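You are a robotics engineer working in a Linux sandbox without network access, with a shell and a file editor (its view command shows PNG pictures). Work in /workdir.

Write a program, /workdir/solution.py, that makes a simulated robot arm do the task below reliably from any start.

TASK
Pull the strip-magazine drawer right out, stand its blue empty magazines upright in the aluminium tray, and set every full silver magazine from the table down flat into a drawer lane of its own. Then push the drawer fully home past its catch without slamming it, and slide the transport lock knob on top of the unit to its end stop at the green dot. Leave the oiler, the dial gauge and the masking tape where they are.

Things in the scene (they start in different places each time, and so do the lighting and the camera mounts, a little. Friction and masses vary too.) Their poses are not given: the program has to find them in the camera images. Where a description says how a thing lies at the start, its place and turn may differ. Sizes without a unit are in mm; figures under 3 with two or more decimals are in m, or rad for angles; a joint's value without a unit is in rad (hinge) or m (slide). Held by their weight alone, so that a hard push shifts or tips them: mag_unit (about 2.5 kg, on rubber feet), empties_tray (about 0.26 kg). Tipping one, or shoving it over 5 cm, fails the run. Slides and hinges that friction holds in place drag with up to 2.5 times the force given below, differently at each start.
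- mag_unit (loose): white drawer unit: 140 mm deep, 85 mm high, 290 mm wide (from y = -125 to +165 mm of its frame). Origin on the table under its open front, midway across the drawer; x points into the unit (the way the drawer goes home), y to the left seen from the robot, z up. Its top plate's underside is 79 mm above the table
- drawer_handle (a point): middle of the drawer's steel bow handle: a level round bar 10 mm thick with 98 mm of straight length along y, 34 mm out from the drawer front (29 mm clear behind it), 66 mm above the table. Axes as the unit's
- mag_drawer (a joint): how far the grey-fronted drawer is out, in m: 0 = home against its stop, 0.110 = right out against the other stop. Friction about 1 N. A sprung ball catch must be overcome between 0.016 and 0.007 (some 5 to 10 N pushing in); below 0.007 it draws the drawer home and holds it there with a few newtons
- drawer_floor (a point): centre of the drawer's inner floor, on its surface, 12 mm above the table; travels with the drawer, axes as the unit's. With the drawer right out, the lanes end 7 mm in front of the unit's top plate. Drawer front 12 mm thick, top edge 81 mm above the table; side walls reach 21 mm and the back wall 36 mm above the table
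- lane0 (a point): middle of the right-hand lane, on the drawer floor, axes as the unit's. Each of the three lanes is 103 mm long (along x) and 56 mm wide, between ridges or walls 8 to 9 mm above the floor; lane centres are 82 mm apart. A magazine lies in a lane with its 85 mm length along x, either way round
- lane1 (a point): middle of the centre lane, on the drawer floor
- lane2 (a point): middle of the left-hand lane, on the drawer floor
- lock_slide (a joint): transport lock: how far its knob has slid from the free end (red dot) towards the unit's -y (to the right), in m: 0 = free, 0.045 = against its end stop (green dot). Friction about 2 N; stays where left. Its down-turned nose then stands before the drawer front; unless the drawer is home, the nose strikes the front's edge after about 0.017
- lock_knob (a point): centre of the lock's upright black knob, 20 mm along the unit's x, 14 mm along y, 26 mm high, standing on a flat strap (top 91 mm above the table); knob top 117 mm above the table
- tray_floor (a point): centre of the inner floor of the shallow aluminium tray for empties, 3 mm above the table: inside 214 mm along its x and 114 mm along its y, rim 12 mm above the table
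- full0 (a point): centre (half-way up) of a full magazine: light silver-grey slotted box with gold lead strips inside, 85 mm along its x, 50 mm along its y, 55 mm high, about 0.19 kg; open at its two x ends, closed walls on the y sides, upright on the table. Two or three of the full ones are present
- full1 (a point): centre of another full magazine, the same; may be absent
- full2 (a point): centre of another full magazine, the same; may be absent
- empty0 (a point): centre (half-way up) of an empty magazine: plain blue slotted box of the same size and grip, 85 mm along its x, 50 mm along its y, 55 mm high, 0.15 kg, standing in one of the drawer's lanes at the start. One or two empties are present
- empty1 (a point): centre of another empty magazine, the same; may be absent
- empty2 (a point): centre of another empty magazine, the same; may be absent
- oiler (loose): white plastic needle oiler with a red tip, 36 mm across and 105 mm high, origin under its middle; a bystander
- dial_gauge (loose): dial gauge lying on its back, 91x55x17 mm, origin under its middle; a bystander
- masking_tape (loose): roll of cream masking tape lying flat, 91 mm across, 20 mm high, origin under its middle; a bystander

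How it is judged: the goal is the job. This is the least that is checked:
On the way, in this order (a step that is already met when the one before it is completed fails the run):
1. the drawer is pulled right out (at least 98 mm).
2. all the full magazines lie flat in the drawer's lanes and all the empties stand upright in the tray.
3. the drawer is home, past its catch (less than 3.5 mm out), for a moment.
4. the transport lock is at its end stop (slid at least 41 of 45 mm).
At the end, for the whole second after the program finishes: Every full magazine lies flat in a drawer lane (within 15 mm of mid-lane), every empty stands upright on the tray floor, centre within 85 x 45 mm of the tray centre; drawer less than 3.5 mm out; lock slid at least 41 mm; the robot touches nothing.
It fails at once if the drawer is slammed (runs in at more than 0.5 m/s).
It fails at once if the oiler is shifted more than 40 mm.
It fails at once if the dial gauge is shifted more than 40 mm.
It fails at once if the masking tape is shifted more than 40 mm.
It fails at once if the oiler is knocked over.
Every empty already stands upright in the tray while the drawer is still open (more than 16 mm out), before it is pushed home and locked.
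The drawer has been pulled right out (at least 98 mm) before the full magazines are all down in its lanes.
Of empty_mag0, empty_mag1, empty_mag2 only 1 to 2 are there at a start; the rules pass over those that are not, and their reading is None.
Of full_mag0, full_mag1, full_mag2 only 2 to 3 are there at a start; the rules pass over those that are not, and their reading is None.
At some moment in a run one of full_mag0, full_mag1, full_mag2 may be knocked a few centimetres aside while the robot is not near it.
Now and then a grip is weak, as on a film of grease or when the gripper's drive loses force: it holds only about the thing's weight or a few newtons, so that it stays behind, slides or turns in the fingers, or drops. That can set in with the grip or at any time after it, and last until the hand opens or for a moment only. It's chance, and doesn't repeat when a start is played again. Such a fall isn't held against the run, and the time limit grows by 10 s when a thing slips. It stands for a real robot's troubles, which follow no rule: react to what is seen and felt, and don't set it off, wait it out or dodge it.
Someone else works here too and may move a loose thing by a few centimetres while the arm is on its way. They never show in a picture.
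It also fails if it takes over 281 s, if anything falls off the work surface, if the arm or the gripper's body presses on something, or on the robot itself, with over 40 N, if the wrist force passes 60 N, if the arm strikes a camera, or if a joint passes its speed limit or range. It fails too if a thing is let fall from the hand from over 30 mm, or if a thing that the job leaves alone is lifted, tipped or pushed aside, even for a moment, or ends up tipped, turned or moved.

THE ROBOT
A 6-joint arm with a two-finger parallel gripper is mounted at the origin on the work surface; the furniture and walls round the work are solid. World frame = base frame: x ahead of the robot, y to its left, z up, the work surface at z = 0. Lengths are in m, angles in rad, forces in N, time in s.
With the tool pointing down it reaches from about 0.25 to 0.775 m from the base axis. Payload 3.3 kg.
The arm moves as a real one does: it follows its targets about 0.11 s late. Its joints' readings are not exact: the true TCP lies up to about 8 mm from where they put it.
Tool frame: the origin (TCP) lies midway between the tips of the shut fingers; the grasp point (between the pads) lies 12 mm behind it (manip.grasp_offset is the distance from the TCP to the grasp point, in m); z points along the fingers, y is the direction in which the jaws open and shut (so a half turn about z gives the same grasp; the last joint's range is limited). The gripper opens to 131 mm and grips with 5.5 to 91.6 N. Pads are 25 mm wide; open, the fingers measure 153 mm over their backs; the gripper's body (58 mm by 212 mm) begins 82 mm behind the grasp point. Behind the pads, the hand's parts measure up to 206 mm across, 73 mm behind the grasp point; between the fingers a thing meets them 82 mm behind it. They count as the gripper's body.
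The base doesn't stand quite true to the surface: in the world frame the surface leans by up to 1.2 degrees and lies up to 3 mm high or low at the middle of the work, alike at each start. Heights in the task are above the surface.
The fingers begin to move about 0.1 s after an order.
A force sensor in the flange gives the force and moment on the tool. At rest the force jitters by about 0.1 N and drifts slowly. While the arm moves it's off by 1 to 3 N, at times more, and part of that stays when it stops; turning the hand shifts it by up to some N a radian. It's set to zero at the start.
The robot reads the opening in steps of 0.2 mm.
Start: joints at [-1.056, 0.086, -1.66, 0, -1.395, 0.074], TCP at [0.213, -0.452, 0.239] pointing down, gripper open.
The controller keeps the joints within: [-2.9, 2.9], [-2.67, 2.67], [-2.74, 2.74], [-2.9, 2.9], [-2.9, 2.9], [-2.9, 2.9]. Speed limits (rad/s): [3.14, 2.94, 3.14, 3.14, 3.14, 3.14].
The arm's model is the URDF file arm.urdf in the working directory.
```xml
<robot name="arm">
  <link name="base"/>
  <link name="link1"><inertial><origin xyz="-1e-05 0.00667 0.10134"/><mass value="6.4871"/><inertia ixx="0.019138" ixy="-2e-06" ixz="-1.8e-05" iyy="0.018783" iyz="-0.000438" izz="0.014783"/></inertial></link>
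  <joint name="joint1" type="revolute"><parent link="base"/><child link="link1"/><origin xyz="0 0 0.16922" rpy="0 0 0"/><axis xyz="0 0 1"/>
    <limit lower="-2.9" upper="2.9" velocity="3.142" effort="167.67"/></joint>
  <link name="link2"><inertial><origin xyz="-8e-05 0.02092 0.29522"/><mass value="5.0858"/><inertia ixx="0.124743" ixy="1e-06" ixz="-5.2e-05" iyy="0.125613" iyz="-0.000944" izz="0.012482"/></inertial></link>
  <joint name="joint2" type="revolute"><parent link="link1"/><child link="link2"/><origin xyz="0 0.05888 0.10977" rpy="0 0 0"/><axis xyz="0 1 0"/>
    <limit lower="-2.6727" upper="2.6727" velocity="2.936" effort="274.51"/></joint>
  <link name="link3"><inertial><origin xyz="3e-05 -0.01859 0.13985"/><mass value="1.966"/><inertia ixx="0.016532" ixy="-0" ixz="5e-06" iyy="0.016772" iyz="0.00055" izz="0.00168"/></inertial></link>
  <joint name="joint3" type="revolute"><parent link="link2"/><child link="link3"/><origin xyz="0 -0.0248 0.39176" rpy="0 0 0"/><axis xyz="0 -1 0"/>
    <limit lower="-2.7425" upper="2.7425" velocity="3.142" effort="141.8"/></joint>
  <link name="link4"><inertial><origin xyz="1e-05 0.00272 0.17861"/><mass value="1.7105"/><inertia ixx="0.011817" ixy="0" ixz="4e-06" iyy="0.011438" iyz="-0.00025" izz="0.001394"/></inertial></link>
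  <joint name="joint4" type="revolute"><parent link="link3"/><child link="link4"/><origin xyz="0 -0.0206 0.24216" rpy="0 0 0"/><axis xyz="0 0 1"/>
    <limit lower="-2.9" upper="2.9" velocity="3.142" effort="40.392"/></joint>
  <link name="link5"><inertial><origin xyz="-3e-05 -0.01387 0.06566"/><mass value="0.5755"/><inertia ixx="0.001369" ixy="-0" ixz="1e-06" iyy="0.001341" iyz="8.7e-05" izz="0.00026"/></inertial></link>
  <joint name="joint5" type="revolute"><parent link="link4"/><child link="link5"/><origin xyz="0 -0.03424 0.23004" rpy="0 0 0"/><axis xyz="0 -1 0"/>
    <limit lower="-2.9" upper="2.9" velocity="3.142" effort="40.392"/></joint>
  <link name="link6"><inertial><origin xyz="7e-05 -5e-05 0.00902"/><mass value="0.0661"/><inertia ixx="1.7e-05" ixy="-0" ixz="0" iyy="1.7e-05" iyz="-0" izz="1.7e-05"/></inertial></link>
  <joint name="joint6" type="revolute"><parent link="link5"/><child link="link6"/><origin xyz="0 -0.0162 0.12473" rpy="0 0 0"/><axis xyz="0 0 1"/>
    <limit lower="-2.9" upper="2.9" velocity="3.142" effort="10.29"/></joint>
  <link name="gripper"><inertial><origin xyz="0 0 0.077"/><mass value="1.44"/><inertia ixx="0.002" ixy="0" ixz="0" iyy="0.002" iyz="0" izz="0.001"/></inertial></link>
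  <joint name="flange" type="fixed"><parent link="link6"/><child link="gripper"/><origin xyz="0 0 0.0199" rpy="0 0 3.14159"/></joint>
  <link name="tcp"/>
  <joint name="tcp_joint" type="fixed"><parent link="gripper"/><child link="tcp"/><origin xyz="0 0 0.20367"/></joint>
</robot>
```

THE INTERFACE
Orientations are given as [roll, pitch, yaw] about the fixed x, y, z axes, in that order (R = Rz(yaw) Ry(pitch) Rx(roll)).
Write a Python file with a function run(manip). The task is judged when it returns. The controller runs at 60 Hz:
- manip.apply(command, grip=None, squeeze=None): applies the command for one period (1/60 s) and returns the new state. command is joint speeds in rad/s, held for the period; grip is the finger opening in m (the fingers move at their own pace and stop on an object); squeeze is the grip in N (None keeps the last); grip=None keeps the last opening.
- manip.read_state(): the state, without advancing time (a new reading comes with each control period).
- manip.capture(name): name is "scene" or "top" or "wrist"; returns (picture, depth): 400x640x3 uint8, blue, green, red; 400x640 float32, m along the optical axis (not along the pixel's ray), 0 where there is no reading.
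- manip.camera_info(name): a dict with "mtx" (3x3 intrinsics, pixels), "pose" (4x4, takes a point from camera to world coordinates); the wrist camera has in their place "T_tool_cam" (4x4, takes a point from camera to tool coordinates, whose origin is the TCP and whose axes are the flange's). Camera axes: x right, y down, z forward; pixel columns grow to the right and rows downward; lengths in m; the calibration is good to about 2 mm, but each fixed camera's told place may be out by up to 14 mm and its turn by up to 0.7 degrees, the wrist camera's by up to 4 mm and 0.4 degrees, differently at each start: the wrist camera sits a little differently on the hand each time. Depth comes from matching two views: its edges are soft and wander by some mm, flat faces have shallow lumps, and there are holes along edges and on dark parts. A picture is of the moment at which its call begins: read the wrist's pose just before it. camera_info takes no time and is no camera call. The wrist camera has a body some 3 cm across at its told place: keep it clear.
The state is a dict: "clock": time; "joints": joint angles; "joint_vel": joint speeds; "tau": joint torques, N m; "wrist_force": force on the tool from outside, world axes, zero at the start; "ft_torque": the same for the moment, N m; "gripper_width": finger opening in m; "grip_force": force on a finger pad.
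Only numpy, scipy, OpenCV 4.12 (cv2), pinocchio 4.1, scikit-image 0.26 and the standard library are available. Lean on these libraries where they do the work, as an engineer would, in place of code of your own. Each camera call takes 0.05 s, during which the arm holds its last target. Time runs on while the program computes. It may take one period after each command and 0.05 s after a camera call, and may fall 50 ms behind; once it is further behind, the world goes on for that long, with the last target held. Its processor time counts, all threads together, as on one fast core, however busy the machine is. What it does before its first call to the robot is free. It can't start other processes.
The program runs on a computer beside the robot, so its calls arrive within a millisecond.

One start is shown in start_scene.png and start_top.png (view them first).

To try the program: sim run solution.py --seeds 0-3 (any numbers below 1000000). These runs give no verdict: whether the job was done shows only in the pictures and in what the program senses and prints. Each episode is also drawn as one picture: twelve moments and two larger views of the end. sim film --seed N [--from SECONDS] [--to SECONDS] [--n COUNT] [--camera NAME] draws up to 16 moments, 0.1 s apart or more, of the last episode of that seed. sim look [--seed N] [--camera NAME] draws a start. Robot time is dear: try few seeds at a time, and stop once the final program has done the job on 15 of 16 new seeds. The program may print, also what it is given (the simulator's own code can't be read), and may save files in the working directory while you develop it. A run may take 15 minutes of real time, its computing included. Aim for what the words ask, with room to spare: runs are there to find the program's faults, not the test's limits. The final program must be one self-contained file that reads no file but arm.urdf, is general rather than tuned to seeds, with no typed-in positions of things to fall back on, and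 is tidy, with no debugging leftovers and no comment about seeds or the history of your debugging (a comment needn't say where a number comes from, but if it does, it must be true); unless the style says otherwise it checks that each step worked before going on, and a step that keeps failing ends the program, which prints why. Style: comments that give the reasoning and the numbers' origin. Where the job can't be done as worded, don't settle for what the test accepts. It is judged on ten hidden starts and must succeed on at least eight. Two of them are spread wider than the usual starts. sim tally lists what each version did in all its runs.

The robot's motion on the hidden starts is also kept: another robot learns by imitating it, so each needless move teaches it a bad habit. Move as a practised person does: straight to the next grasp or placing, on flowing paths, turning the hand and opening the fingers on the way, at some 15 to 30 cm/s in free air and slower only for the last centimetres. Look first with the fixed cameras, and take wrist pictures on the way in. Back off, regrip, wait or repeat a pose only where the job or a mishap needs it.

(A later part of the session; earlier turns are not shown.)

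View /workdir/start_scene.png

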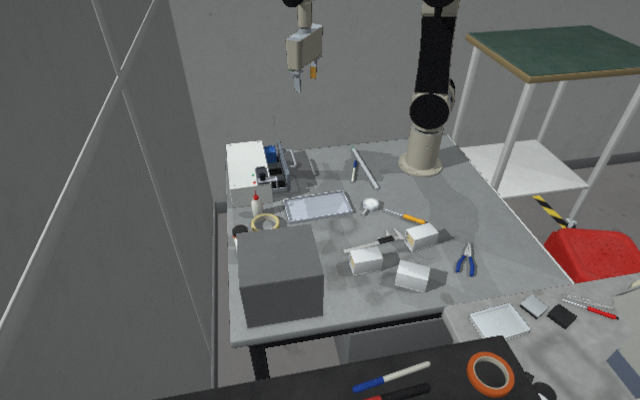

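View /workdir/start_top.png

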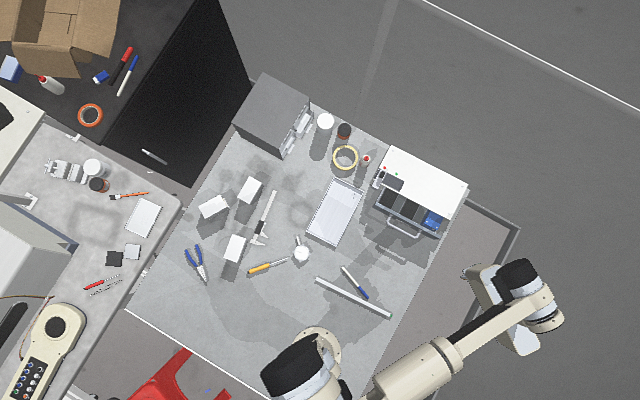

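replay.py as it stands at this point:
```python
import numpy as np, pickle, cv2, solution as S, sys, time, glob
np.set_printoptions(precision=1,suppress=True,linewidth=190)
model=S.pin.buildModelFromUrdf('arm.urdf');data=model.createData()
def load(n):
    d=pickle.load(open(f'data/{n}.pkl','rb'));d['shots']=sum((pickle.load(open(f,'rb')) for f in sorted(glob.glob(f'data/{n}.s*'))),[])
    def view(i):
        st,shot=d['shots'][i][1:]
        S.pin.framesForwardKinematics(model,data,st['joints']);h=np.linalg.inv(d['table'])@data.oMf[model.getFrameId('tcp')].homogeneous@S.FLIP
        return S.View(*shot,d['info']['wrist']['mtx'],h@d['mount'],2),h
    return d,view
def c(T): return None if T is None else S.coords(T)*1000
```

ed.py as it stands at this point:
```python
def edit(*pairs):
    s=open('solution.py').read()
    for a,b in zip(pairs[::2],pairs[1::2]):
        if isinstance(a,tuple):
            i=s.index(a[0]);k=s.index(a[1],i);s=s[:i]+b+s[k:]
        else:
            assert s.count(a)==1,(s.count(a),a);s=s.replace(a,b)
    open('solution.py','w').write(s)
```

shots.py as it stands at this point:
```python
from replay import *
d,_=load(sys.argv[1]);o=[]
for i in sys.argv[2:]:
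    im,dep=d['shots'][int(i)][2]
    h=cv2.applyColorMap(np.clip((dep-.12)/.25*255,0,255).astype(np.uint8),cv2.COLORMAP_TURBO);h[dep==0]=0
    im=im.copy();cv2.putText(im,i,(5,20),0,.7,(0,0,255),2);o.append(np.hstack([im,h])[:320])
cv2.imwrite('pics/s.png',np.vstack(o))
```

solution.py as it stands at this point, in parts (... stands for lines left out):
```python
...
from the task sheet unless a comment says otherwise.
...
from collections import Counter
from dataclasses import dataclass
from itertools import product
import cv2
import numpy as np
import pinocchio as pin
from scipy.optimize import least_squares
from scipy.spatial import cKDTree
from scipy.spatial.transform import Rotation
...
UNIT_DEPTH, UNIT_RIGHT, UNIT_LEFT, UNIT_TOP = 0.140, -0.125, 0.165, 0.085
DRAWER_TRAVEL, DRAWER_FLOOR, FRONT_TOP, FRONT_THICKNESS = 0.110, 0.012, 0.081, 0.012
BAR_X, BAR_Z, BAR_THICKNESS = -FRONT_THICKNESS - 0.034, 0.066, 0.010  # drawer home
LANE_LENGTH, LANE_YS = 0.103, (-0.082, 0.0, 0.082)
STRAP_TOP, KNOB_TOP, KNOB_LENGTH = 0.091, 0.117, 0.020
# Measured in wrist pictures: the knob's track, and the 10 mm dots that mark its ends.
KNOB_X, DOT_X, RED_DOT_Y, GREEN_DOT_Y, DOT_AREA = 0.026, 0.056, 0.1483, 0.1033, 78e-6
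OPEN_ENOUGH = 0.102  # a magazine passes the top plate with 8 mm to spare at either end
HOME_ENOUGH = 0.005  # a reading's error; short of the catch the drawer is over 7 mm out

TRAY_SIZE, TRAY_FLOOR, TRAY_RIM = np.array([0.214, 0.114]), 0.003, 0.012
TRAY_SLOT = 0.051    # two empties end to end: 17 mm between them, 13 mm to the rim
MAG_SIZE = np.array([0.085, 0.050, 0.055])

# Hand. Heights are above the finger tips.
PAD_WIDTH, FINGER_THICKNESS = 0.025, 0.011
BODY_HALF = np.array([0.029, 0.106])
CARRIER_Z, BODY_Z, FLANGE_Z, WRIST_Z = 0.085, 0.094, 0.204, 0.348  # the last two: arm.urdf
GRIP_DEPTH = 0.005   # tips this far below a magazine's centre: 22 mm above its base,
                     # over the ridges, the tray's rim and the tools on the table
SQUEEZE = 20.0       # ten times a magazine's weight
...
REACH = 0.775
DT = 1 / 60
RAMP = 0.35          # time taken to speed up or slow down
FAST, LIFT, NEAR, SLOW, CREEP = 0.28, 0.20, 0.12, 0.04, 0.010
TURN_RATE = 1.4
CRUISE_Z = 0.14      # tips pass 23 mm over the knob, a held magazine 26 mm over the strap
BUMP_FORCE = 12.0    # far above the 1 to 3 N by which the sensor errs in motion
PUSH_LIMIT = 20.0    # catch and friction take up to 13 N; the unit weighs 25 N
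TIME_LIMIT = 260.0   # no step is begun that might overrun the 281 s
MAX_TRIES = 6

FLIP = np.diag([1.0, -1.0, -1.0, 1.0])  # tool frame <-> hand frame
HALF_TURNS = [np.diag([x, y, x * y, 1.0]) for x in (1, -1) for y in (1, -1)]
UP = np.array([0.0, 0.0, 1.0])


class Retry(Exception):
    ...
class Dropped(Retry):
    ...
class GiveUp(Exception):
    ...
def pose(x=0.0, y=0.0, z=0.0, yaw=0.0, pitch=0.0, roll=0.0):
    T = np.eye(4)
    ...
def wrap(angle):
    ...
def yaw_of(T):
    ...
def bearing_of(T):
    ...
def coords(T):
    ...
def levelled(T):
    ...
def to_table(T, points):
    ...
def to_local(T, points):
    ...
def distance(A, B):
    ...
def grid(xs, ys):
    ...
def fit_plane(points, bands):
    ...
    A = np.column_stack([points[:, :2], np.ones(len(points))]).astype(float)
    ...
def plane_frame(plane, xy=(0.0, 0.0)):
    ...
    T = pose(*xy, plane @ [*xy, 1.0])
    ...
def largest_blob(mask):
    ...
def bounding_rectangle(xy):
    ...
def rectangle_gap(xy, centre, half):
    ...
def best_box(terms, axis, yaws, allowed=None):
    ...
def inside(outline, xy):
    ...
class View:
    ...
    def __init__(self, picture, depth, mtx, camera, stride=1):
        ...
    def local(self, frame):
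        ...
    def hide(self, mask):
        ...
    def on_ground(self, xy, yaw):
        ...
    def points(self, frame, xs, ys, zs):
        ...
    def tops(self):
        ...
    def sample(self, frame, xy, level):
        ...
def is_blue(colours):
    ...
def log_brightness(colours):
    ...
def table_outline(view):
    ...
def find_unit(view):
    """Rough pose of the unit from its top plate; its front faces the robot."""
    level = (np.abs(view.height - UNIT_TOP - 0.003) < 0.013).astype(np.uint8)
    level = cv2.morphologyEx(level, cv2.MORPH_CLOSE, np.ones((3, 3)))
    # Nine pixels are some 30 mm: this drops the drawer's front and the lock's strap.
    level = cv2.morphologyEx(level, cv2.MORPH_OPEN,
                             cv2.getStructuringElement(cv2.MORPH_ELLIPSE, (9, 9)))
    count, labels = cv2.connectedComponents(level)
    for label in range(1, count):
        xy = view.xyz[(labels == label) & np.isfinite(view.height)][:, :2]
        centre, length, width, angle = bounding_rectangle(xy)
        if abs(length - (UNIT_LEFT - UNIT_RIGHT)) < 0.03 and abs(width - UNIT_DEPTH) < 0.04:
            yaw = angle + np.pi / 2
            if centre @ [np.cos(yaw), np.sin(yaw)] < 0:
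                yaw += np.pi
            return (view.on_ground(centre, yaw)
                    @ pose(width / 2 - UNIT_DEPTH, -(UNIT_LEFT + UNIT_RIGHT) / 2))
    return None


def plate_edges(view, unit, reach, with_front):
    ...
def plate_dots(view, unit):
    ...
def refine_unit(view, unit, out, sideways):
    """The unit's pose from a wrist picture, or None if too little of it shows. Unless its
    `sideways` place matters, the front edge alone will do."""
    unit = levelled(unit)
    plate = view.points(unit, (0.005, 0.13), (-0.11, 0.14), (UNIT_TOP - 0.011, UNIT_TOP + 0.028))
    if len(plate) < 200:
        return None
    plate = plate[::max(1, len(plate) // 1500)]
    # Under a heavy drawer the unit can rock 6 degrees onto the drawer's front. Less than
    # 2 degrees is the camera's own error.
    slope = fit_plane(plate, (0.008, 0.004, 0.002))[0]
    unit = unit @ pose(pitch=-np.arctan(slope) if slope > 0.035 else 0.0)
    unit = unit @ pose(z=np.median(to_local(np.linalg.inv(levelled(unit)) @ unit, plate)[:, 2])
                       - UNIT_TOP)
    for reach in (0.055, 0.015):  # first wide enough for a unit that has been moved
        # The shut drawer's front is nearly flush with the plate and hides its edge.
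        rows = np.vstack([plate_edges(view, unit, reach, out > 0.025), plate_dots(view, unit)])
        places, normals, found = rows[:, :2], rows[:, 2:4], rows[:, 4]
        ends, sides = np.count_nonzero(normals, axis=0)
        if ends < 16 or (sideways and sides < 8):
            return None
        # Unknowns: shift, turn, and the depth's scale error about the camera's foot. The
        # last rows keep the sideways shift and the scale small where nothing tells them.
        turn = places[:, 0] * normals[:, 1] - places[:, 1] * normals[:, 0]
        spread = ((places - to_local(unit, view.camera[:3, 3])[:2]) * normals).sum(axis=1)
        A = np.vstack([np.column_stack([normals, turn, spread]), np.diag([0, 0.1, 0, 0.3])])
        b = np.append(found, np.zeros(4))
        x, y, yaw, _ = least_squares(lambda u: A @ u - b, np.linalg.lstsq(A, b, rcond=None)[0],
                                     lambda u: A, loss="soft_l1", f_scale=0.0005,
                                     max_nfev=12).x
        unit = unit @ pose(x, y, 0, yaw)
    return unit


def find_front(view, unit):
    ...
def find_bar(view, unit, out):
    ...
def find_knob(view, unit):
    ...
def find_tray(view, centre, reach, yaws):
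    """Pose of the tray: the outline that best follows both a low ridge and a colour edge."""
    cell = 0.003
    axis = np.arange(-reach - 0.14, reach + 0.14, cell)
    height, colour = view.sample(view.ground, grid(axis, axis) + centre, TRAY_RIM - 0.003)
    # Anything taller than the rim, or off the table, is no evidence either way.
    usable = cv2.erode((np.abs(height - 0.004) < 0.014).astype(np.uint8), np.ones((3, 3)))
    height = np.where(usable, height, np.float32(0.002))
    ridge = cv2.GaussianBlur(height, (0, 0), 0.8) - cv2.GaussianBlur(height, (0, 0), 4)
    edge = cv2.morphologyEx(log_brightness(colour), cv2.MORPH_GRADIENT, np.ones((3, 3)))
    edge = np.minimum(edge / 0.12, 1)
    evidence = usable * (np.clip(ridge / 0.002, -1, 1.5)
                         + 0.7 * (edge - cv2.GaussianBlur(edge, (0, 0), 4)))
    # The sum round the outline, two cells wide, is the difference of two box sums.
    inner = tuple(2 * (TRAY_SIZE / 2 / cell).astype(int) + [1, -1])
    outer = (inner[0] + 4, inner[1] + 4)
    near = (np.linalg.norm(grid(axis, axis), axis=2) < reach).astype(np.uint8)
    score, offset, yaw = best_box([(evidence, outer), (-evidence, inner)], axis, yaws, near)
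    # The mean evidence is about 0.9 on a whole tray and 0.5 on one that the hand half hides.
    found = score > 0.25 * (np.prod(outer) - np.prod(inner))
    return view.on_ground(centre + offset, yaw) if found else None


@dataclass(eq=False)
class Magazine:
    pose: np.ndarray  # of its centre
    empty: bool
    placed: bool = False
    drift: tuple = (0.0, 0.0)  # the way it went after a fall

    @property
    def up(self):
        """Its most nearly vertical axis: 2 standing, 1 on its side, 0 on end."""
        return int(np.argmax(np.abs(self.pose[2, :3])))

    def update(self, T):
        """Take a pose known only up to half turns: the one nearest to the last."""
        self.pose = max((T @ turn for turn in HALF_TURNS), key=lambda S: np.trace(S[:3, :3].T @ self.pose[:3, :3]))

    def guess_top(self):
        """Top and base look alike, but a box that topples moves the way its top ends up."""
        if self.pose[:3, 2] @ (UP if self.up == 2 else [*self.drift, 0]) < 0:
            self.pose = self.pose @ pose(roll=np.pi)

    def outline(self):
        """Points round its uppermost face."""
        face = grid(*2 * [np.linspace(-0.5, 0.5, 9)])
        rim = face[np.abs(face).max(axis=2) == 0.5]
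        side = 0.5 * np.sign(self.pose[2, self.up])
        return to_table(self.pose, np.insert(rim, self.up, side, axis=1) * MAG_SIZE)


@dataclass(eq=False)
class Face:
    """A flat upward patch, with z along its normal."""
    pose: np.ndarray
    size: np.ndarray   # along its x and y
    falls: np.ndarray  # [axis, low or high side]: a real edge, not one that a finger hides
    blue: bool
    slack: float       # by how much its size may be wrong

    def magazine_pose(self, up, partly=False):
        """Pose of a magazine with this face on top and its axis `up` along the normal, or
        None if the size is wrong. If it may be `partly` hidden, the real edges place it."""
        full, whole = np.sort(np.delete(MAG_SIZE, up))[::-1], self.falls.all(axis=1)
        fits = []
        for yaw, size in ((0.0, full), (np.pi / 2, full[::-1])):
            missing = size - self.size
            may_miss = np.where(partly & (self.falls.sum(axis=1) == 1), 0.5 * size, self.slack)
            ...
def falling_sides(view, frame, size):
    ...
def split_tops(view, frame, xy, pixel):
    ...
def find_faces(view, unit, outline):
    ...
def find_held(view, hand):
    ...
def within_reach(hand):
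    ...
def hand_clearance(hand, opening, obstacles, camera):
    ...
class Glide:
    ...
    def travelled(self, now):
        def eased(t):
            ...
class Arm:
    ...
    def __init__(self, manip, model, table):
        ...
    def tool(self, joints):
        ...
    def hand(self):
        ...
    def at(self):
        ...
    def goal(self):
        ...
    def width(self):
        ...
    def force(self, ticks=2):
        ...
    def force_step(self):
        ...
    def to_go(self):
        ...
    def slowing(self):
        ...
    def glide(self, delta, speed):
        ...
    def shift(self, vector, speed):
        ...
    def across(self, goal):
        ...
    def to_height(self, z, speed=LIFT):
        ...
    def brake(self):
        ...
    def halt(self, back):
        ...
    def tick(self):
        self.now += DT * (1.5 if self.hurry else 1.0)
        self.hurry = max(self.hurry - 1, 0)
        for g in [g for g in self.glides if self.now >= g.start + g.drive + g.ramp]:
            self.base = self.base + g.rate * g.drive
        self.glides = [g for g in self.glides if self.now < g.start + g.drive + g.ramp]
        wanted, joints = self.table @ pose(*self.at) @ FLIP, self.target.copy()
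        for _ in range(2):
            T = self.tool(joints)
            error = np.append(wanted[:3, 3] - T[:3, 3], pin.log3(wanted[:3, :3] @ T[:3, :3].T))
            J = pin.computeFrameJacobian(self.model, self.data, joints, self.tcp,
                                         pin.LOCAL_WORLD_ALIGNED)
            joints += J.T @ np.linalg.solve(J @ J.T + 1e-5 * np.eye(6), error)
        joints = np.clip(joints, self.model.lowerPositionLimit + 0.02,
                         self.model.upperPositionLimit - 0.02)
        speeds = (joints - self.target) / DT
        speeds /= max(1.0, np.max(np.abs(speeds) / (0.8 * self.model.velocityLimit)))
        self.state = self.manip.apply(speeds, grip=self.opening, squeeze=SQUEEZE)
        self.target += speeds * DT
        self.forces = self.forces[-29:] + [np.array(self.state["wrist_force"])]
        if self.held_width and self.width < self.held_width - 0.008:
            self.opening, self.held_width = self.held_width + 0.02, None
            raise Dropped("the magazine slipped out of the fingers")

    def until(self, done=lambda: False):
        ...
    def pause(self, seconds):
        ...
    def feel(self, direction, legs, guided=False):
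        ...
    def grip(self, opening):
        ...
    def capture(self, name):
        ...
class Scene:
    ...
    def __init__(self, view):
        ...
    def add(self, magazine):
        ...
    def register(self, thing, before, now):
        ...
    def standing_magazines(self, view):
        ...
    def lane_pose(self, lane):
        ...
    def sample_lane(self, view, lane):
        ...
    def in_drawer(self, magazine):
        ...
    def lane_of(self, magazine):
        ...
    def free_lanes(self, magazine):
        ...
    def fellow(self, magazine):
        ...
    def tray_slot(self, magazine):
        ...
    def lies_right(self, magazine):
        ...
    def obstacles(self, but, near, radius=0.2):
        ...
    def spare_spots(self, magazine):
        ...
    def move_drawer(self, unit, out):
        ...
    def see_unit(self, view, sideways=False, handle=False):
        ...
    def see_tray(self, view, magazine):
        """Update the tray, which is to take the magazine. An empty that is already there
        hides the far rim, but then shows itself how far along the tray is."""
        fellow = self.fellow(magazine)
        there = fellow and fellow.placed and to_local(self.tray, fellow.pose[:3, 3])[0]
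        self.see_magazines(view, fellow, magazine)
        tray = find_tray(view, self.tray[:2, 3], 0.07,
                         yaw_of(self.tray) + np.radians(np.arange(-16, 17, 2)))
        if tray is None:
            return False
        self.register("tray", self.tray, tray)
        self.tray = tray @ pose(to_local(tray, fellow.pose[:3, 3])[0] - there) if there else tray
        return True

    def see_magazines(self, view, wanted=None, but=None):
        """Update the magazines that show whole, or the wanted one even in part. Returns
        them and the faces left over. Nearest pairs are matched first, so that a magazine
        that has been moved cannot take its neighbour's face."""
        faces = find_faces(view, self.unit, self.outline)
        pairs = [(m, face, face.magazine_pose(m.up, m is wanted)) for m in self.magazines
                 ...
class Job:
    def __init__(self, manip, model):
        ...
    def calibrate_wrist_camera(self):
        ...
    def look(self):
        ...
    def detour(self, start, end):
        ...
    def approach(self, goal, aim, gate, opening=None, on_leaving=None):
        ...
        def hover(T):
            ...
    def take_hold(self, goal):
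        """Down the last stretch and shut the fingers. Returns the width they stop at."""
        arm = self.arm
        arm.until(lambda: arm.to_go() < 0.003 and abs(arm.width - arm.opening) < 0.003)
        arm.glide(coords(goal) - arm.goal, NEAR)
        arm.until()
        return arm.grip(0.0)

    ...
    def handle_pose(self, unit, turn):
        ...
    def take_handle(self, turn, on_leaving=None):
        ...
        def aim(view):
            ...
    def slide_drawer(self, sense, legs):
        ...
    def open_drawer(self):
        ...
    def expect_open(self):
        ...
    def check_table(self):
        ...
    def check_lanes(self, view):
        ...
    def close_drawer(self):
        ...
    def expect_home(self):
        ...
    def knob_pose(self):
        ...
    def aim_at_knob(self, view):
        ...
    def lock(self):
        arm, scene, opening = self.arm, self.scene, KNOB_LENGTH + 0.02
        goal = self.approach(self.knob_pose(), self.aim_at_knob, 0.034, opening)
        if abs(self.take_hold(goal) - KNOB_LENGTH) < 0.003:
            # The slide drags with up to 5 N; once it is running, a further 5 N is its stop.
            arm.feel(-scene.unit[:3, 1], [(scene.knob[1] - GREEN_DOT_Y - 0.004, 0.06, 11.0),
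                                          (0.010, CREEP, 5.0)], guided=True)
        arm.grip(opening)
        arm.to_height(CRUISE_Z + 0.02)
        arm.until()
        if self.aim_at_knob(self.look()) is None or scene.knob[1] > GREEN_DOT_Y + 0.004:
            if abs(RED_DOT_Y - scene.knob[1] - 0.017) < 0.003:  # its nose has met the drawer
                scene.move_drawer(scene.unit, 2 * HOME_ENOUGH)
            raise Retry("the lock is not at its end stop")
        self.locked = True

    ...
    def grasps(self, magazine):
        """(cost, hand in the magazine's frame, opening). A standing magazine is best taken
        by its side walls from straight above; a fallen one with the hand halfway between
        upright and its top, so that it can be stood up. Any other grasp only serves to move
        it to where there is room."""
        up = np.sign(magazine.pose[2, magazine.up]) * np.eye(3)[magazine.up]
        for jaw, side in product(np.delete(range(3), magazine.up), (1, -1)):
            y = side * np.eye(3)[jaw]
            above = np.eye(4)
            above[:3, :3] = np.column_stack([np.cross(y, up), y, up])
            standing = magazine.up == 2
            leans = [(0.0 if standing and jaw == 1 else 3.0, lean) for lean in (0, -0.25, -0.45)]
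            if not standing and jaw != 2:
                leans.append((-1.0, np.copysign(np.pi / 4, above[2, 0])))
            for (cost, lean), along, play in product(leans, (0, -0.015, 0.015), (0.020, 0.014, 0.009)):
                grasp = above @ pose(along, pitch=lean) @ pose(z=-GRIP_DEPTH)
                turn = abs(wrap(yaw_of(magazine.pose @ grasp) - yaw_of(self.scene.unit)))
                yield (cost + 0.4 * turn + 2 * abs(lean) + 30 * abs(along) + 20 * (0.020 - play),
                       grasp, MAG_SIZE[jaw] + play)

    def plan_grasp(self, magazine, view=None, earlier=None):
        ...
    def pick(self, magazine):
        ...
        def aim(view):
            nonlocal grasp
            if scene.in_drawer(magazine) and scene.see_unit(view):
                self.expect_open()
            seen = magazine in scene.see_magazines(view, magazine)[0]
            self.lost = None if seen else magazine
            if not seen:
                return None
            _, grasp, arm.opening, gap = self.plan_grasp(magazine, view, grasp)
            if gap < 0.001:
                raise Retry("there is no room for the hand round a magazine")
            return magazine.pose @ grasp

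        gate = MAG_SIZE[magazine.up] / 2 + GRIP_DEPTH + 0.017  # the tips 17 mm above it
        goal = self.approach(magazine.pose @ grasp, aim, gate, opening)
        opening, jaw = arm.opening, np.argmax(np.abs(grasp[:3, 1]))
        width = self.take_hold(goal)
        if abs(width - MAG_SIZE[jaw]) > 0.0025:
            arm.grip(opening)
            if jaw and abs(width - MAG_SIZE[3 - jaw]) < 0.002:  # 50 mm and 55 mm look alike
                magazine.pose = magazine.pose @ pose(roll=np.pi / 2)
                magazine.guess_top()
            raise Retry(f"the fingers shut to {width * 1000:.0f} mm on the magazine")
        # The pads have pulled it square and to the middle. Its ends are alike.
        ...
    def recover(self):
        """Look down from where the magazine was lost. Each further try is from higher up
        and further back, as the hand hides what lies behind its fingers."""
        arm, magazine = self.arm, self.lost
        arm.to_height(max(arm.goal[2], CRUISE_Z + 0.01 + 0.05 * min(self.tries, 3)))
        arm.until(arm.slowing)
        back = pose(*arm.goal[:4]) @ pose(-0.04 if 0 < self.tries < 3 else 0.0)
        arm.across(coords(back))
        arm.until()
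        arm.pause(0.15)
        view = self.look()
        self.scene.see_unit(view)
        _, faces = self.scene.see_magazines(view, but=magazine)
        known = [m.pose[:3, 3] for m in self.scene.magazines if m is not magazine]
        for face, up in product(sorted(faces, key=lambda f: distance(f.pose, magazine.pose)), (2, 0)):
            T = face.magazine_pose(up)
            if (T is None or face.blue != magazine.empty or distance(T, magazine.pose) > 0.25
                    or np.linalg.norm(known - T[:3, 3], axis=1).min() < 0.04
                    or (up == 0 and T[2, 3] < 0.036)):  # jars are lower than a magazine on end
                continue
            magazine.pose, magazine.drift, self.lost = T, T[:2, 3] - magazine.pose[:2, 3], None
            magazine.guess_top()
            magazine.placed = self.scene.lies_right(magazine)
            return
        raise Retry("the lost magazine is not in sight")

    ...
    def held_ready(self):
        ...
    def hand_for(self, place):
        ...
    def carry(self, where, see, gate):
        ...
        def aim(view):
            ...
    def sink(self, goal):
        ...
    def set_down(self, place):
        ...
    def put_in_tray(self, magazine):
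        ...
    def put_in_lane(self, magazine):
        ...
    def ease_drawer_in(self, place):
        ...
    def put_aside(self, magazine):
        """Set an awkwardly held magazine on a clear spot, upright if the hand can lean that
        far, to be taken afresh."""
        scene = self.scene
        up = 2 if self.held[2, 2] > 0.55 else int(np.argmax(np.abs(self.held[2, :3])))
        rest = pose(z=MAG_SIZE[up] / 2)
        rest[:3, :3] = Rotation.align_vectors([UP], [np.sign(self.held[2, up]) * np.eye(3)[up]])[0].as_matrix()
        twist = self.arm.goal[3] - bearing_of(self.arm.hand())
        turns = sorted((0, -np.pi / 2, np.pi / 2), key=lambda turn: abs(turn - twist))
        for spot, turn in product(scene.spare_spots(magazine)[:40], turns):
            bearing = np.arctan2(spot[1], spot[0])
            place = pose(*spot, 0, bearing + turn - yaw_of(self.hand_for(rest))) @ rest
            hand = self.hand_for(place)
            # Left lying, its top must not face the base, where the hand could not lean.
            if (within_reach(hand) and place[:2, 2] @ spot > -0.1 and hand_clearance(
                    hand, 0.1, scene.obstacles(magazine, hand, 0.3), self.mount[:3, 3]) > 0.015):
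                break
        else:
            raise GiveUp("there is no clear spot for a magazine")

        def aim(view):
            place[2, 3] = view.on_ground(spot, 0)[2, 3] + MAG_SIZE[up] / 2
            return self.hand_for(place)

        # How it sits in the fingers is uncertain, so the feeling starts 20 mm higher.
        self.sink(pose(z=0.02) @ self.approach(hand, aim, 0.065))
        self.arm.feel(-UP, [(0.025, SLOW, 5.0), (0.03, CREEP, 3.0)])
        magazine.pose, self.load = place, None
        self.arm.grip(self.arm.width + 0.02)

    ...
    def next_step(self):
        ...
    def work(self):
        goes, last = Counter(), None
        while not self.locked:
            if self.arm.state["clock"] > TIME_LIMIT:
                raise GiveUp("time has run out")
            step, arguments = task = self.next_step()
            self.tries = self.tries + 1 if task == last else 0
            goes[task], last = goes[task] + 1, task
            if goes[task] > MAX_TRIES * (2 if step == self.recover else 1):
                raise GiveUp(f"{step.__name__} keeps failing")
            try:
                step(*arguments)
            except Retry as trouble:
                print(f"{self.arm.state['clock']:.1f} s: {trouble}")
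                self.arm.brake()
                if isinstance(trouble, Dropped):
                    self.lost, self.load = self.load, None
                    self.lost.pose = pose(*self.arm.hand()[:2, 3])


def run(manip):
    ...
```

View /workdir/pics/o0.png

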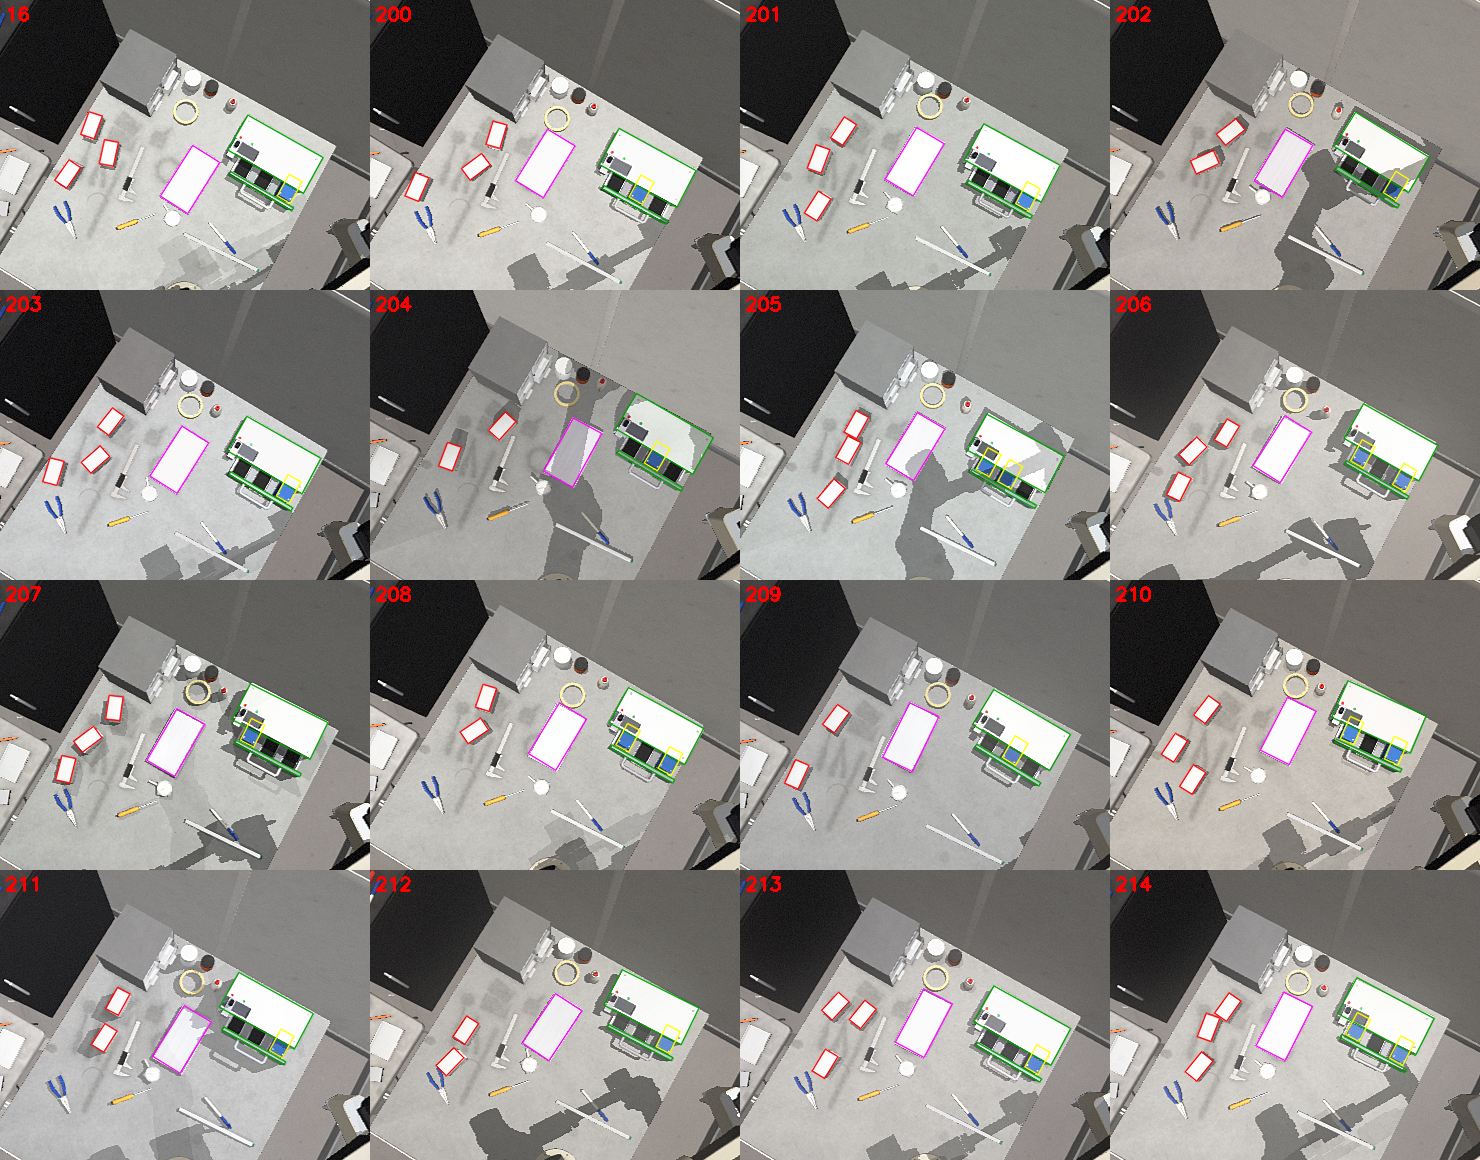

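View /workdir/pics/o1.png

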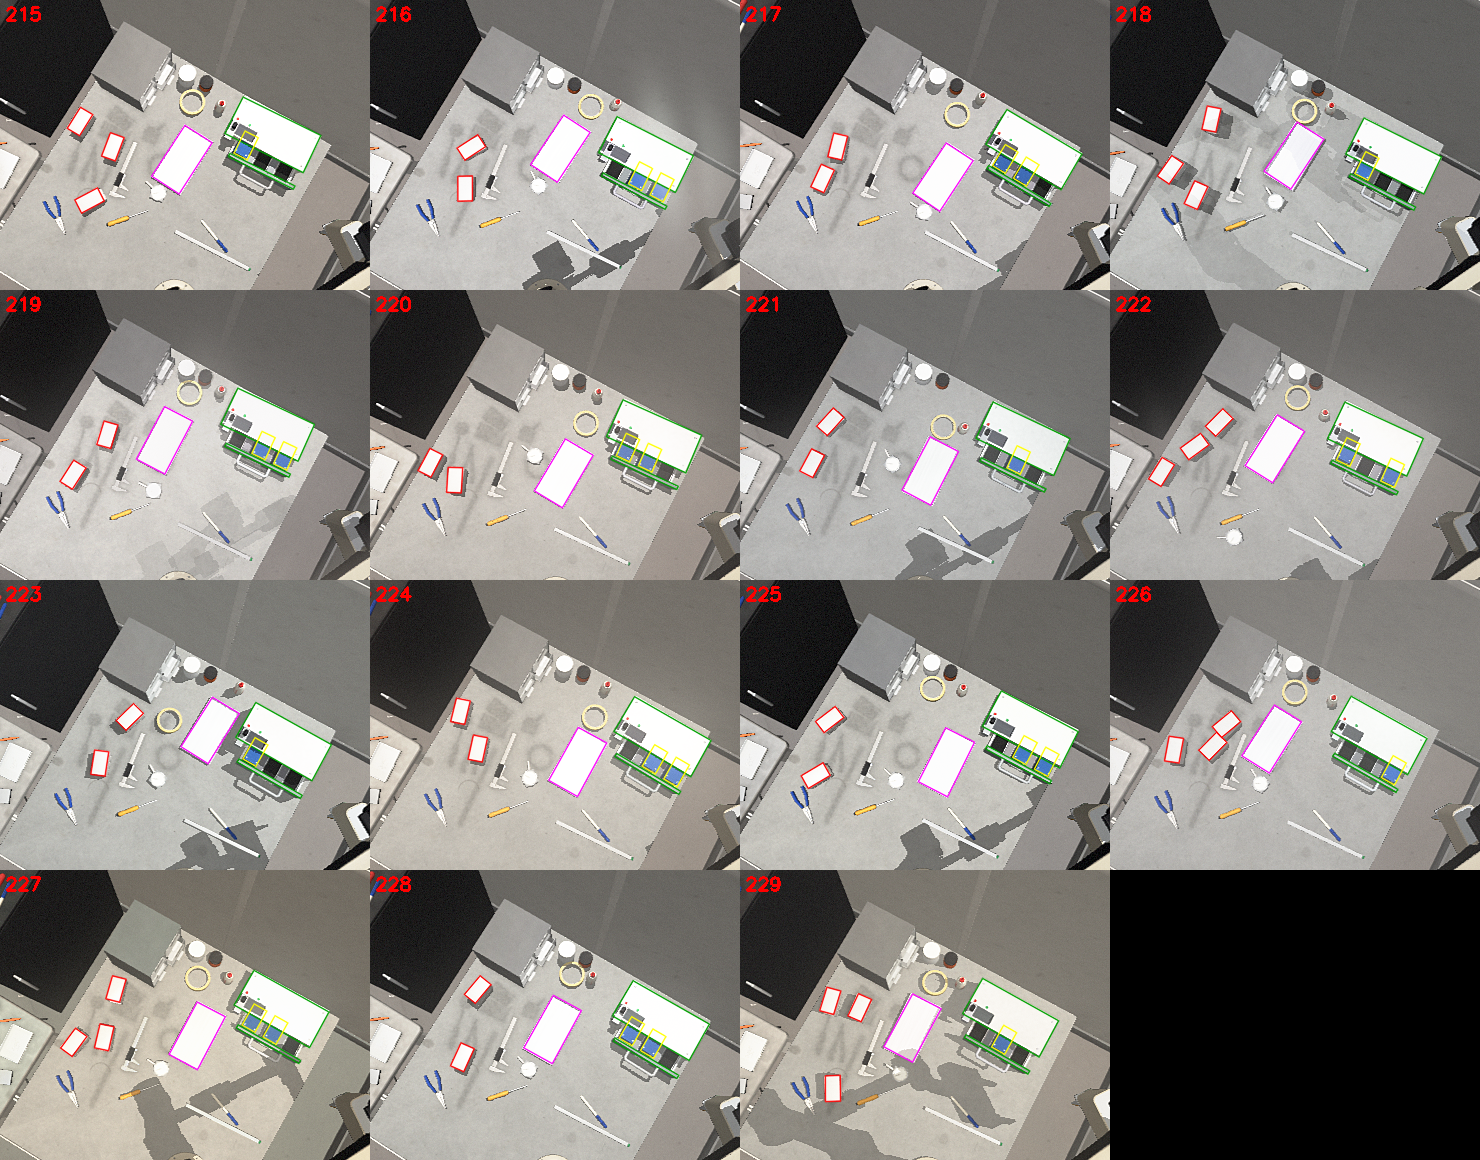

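```bash
cd /workdir && python3 - <<'E'
from replay import *
d,_=load('r2333960')
ims=[]
for i in (6,10,12,16,23,19):
    im=d['shots'][i][2][0].copy();cv2.putText(im,str(i),(5,20),0,.7,(0,0,255),2);ims.append(im[:320])
cv2.imwrite('pics/s.png',np.vstack([np.hstack(ims[i:i+2]) for i in (0,2,4)]))
E
```

View /workdir/pics/s.png

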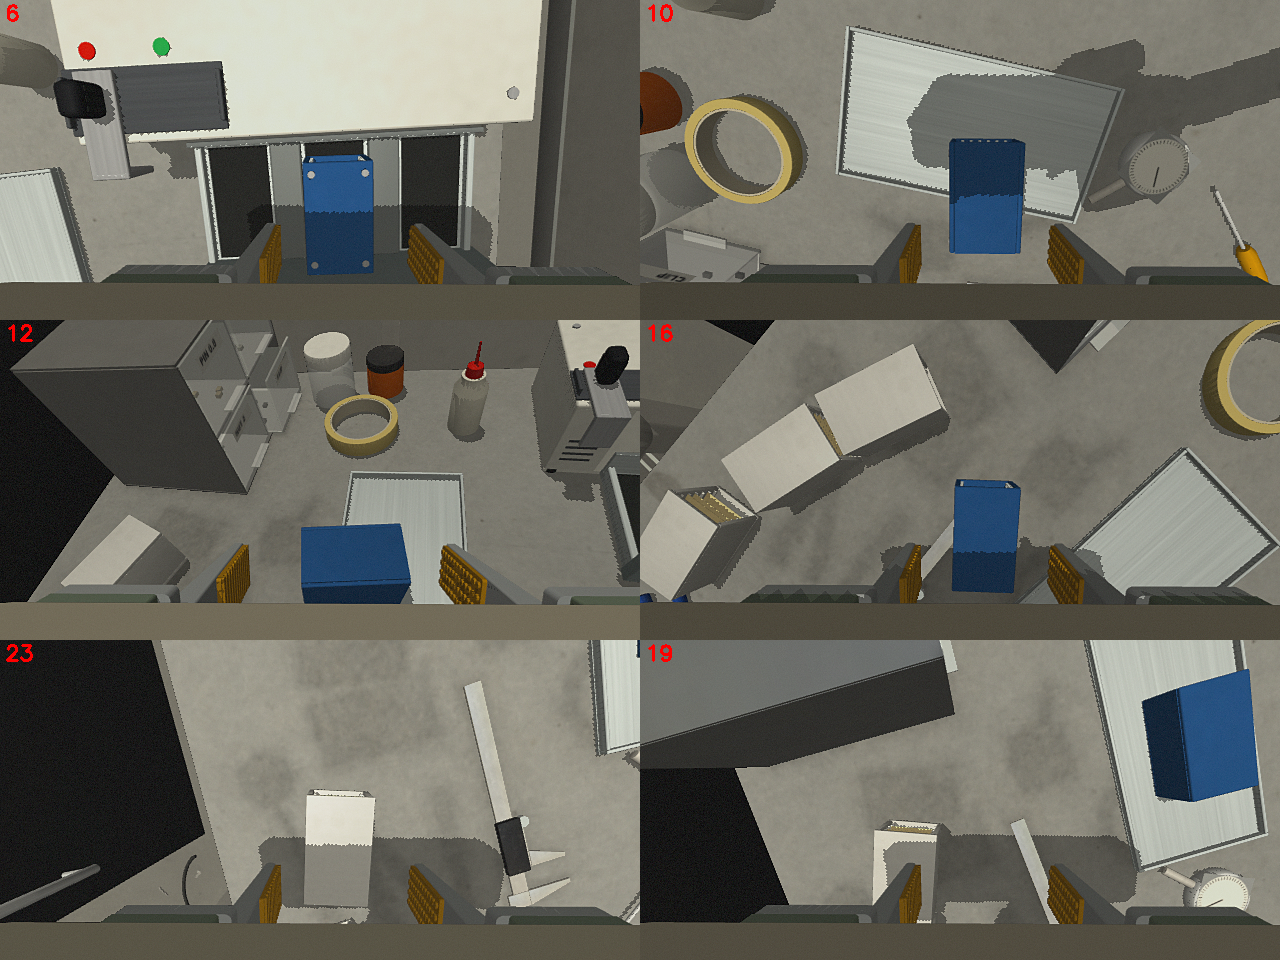

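```bash
cd /workdir && cat > e10.py <<'E'
from ed import edit
edit('''MAG_SIZE = np.array([0.085, 0.050, 0.055])
''','''MAG_SIZE = np.array([0.085, 0.050, 0.055])
SCREW_X, SCREW_Y = 0.036, 0.019  # in the corners of an empty's top; measured in wrist pictures
''',
'''    drift: tuple = (0.0, 0.0)  # the way it went after a fall
''','''    drift: tuple = (0.0, 0.0)  # the way it went after a fall
    top_guessed: bool = False
''',
('''    def update(self, T):''','''    def outline(self):'''),'''    def update(self, T):
        """Take a pose known only up to half turns: the one nearest to the last."""
        self.pose = max((T @ turn for turn in HALF_TURNS),
                        key=lambda S: np.trace(S[:3, :3].T @ self.pose[:3, :3]))

    def guess_top(self):
        """Top and base have the same shape, but a box that topples mostly moves the way
        its top ends up."""
        self.top_guessed = True
        if self.pose[:3, 2] @ (UP if self.up == 2 else [*self.drift, 0]) < 0:
            self.pose = self.pose @ pose(roll=np.pi)

    def correct_top(self, view):
        """Reverse the guess, and say so, if the supposed top of an empty is in plain sight
        and has no screws in its corners."""
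        sight = to_local(self.pose, view.camera[:3, 3])
        if not (self.empty and self.top_guessed and sight[2] > 0.4 * np.linalg.norm(sight)):
            return False
        patch, level = grid(*2 * [np.linspace(-0.003, 0.003, 7)]), MAG_SIZE[2] / 2
        corners = [view.sample(self.pose, patch + corner, level)
                   for corner in product((-SCREW_X, SCREW_X), (-SCREW_Y, SCREW_Y))]
        plain = [is_blue(colour).all() for height, colour in corners
                 if np.mean(np.abs(height - level) < 0.004) > 0.7]
        if sum(plain) < max(2, len(plain) - 1):
            return False
        self.pose, self.top_guessed = self.pose @ pose(roll=np.pi), False
        return True

''',
'''        if self.held_width and self.width < self.held_width - 0.008:
            self.opening, self.held_width = self.held_width + 0.02, None
''','''        if self.held_width and self.width < self.held_width - 0.004:
            self.opening, self.held_width = self.held_width + 0.02, None
            if self.goal[2] < self.hand()[2, 3] - 0.01:  # or the tips would come down on it
                self.halt(0.01 * UP)
''',
'''            standing = magazine.up == 2
            leans = [(0.0 if standing and jaw == 1 else 3.0, lean) for lean in (0, -0.25, -0.45)]
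            if not standing and jaw != 2:
                leans.append((-1.0, np.copysign(np.pi / 4, above[2, 0])))
''','''            leans = [(0.0 if standing and jaw == 1 else 3.0, lean) for lean in (0, -0.25, -0.45)]
            if not standing and jaw != 2:
                leans.append((-jaw, np.copysign(np.pi / 4, above[2, 0])))
''',
'''        for jaw, side in product(np.delete(range(3), magazine.up), (1, -1)):
''','''        standing = up[2] > 0
        for jaw, side in product(np.delete(range(3), magazine.up), (1, -1)):
''',
'''        upright and its top, so that it can be stood up. Any other grasp only serves to move
        it to where there is room."""''','''        upright and its top, so that it can be given a quarter turn. Any other grasp only
        serves to move it to where there is room."""''',
'''                return None
            _, grasp, arm.opening''','''                return None
            if magazine.correct_top(view):
                raise Retry("the magazine's top faces the other way")
            _, grasp, arm.opening''',
('''        """Look down from where the magazine was lost.''','''        arm.until()
        arm.pause(0.15)'''),'''        """Look down from where the magazine was lost. Each further try is from higher up
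        and further back, as the hand hides what lies behind its fingers."""
        arm, magazine, turn = self.arm, self.lost, self.tries % 4
        arm.to_height(max(arm.goal[2], CRUISE_Z + 0.02 + 0.05 * turn))
        arm.until(arm.slowing)
        above = pose(*magazine.pose[:2, 3], *arm.goal[2:4])
        back = above @ pose(-0.04 * turn)
        arm.across(coords(next(filter(within_reach, (back, above)), levelled(arm.hand()))))
''',
'''                    or (up == 0 and T[2, 3] < 0.036)):  # jars are lower than a magazine on end
''','''                    or (up == 0 and abs(T[2, 3] - 0.048) > 0.012)):  # jars are lower
''',
'''            magazine.guess_top()
            magazine.placed''','''            magazine.guess_top()
            magazine.correct_top(view)
            magazine.placed''',
'''        up = 2 if self.held[2, 2] > 0.55 else int(np.argmax(np.abs(self.held[2, :3])))
        rest = pose(z=MAG_SIZE[up] / 2)
        rest[:3, :3] = Rotation.align_vectors([UP], [np.sign(self.held[2, up]) * np.eye(3)[up]])[0].as_matrix()
''','''        rising = self.held[2, :3]  # how far each of its axes points up the fingers
        up = int(np.argmax(np.abs(rising) + [0, 0, 0.3 * np.sign(rising[2])]))
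        rest = pose(z=MAG_SIZE[up] / 2)
        rest[:3, :3] = Rotation.align_vectors([UP], [np.sign(rising[up]) * np.eye(3)[up]])[0].as_matrix()
''',
'''        magazine.pose, self.load = place, None
        self.arm.grip(self.arm.width + 0.02)''','''        magazine.pose, self.load = place, None
        magazine.top_guessed |= up == 2
        self.arm.grip(self.arm.width + 0.02)''',
'MAX_TRIES = 6','MAX_TRIES = 8',
'''            if goes[task] > MAX_TRIES * (2 if step == self.recover else 1):''','''            if goes[task] > MAX_TRIES * (2 if step == self.recover else 1):''')
E
python3 e10.py; cat > t8.py <<'E'
from replay import *
import re
for n in sys.argv[1:]:
    d,view=load(n);i=None
    for l in open(f'data/{n}.txt'):
        m=re.search(r'look \((\d+)',l)
        if m: i=int(m[1])
        if 'see_magazines' in l:
            for e,p in eval(l[l.index('['):]):
                if e:
                    v,h=view(i);M=S.Magazine(S.pose(*np.array(p)/1000),True,top_guessed=True)
                    patch=S.grid(*2*[np.linspace(-.003,.003,7)])
                    cs=[v.sample(M.pose,patch+c,.0275) for c in S.product((-.036,.036),(-.019,.019))]
                    print(i,p[2:],[(int((~S.is_blue(c)).sum()),int((np.abs(h-.0275)<.004).sum())) for h,c in cs],M.correct_top(v))
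E
python3 t8.py r2333960 r2332224
```

```text
5 [45.0, -568.0, -2.8, -1.2] [(14, 49), (20, 49), (23, 49), (19, 49)] False
6 [45.1, -516.1, -1.2, 0.6] [(23, 49), (19, 49), (18, 49), (21, 49)] False
9 [38.4, 1317.3, -152.1, -25.4] [(0, 49), (0, 49), (0, 49), (0, 49)] True
10 [38.3, 1318.8, -151.7, -27.2] [(0, 49), (0, 49), (0, 49), (0, 49)] True
11 [39.2, 1277.2, -145.9, -1592.7] [(35, 49), (49, 49), (33, 19), (49, 0)] False
12 [38.2, 1292.9, -142.6, -1596.2] [(0, 49), (44, 0), (0, 49), (49, 0)] True
15 [37.4, 293.4, -54.8, 79.5] [(0, 49), (0, 49), (0, 49), (0, 49)] True
16 [37.3, 298.2, -55.8, 68.3] [(0, 49), (0, 49), (0, 49), (0, 49)] True
19 [36.5, -525.2, 3.4, 1.0] [(0, 49), (0, 49), (0, 49), (0, 49)] True
35 [36.6, -498.5, 2.9, -3.2] [(0, 49), (0, 49), (20, 41), (49, 0)] True
38 [36.3, -547.2, 2.2, -0.4] [(0, 49), (0, 49), (5, 49), (49, 0)] True
5 [46.3, -549.3, 0.4, 3.6] [(17, 49), (22, 49), (25, 49), (18, 49)] False
6 [46.5, -492.5, 2.3, 4.0] [(19, 49), (13, 49), (18, 49), (25, 49)] False
7 [46.1, -515.2, 2.9, 3.1] [(19, 42), (16, 49), (10, 49), (18, 49)] False
8 [45.7, -578.9, 1.2, 2.2] [(19, 49), (23, 49), (20, 49), (17, 49)] False
9 [45.6, 2601.2, 0.6, -7.0] [(23, 49), (21, 49), (16, 49), (21, 49)] False
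9 [45.8, -499.6, 4.7, -0.7] [(20, 49), (14, 49), (8, 49), (17, 48)] False
10 [46.1, -568.1, 2.3, 1.6] [(19, 49), (22, 49), (22, 49), (18, 49)] False
11 [46.1, -524.4, 1.4, 2.9] [(19, 44), (13, 49), (17, 49), (23, 49)] False
12 [45.4, 2599.1, -2.9, -8.1] [(28, 49), (24, 49), (24, 49), (28, 49)] False
```

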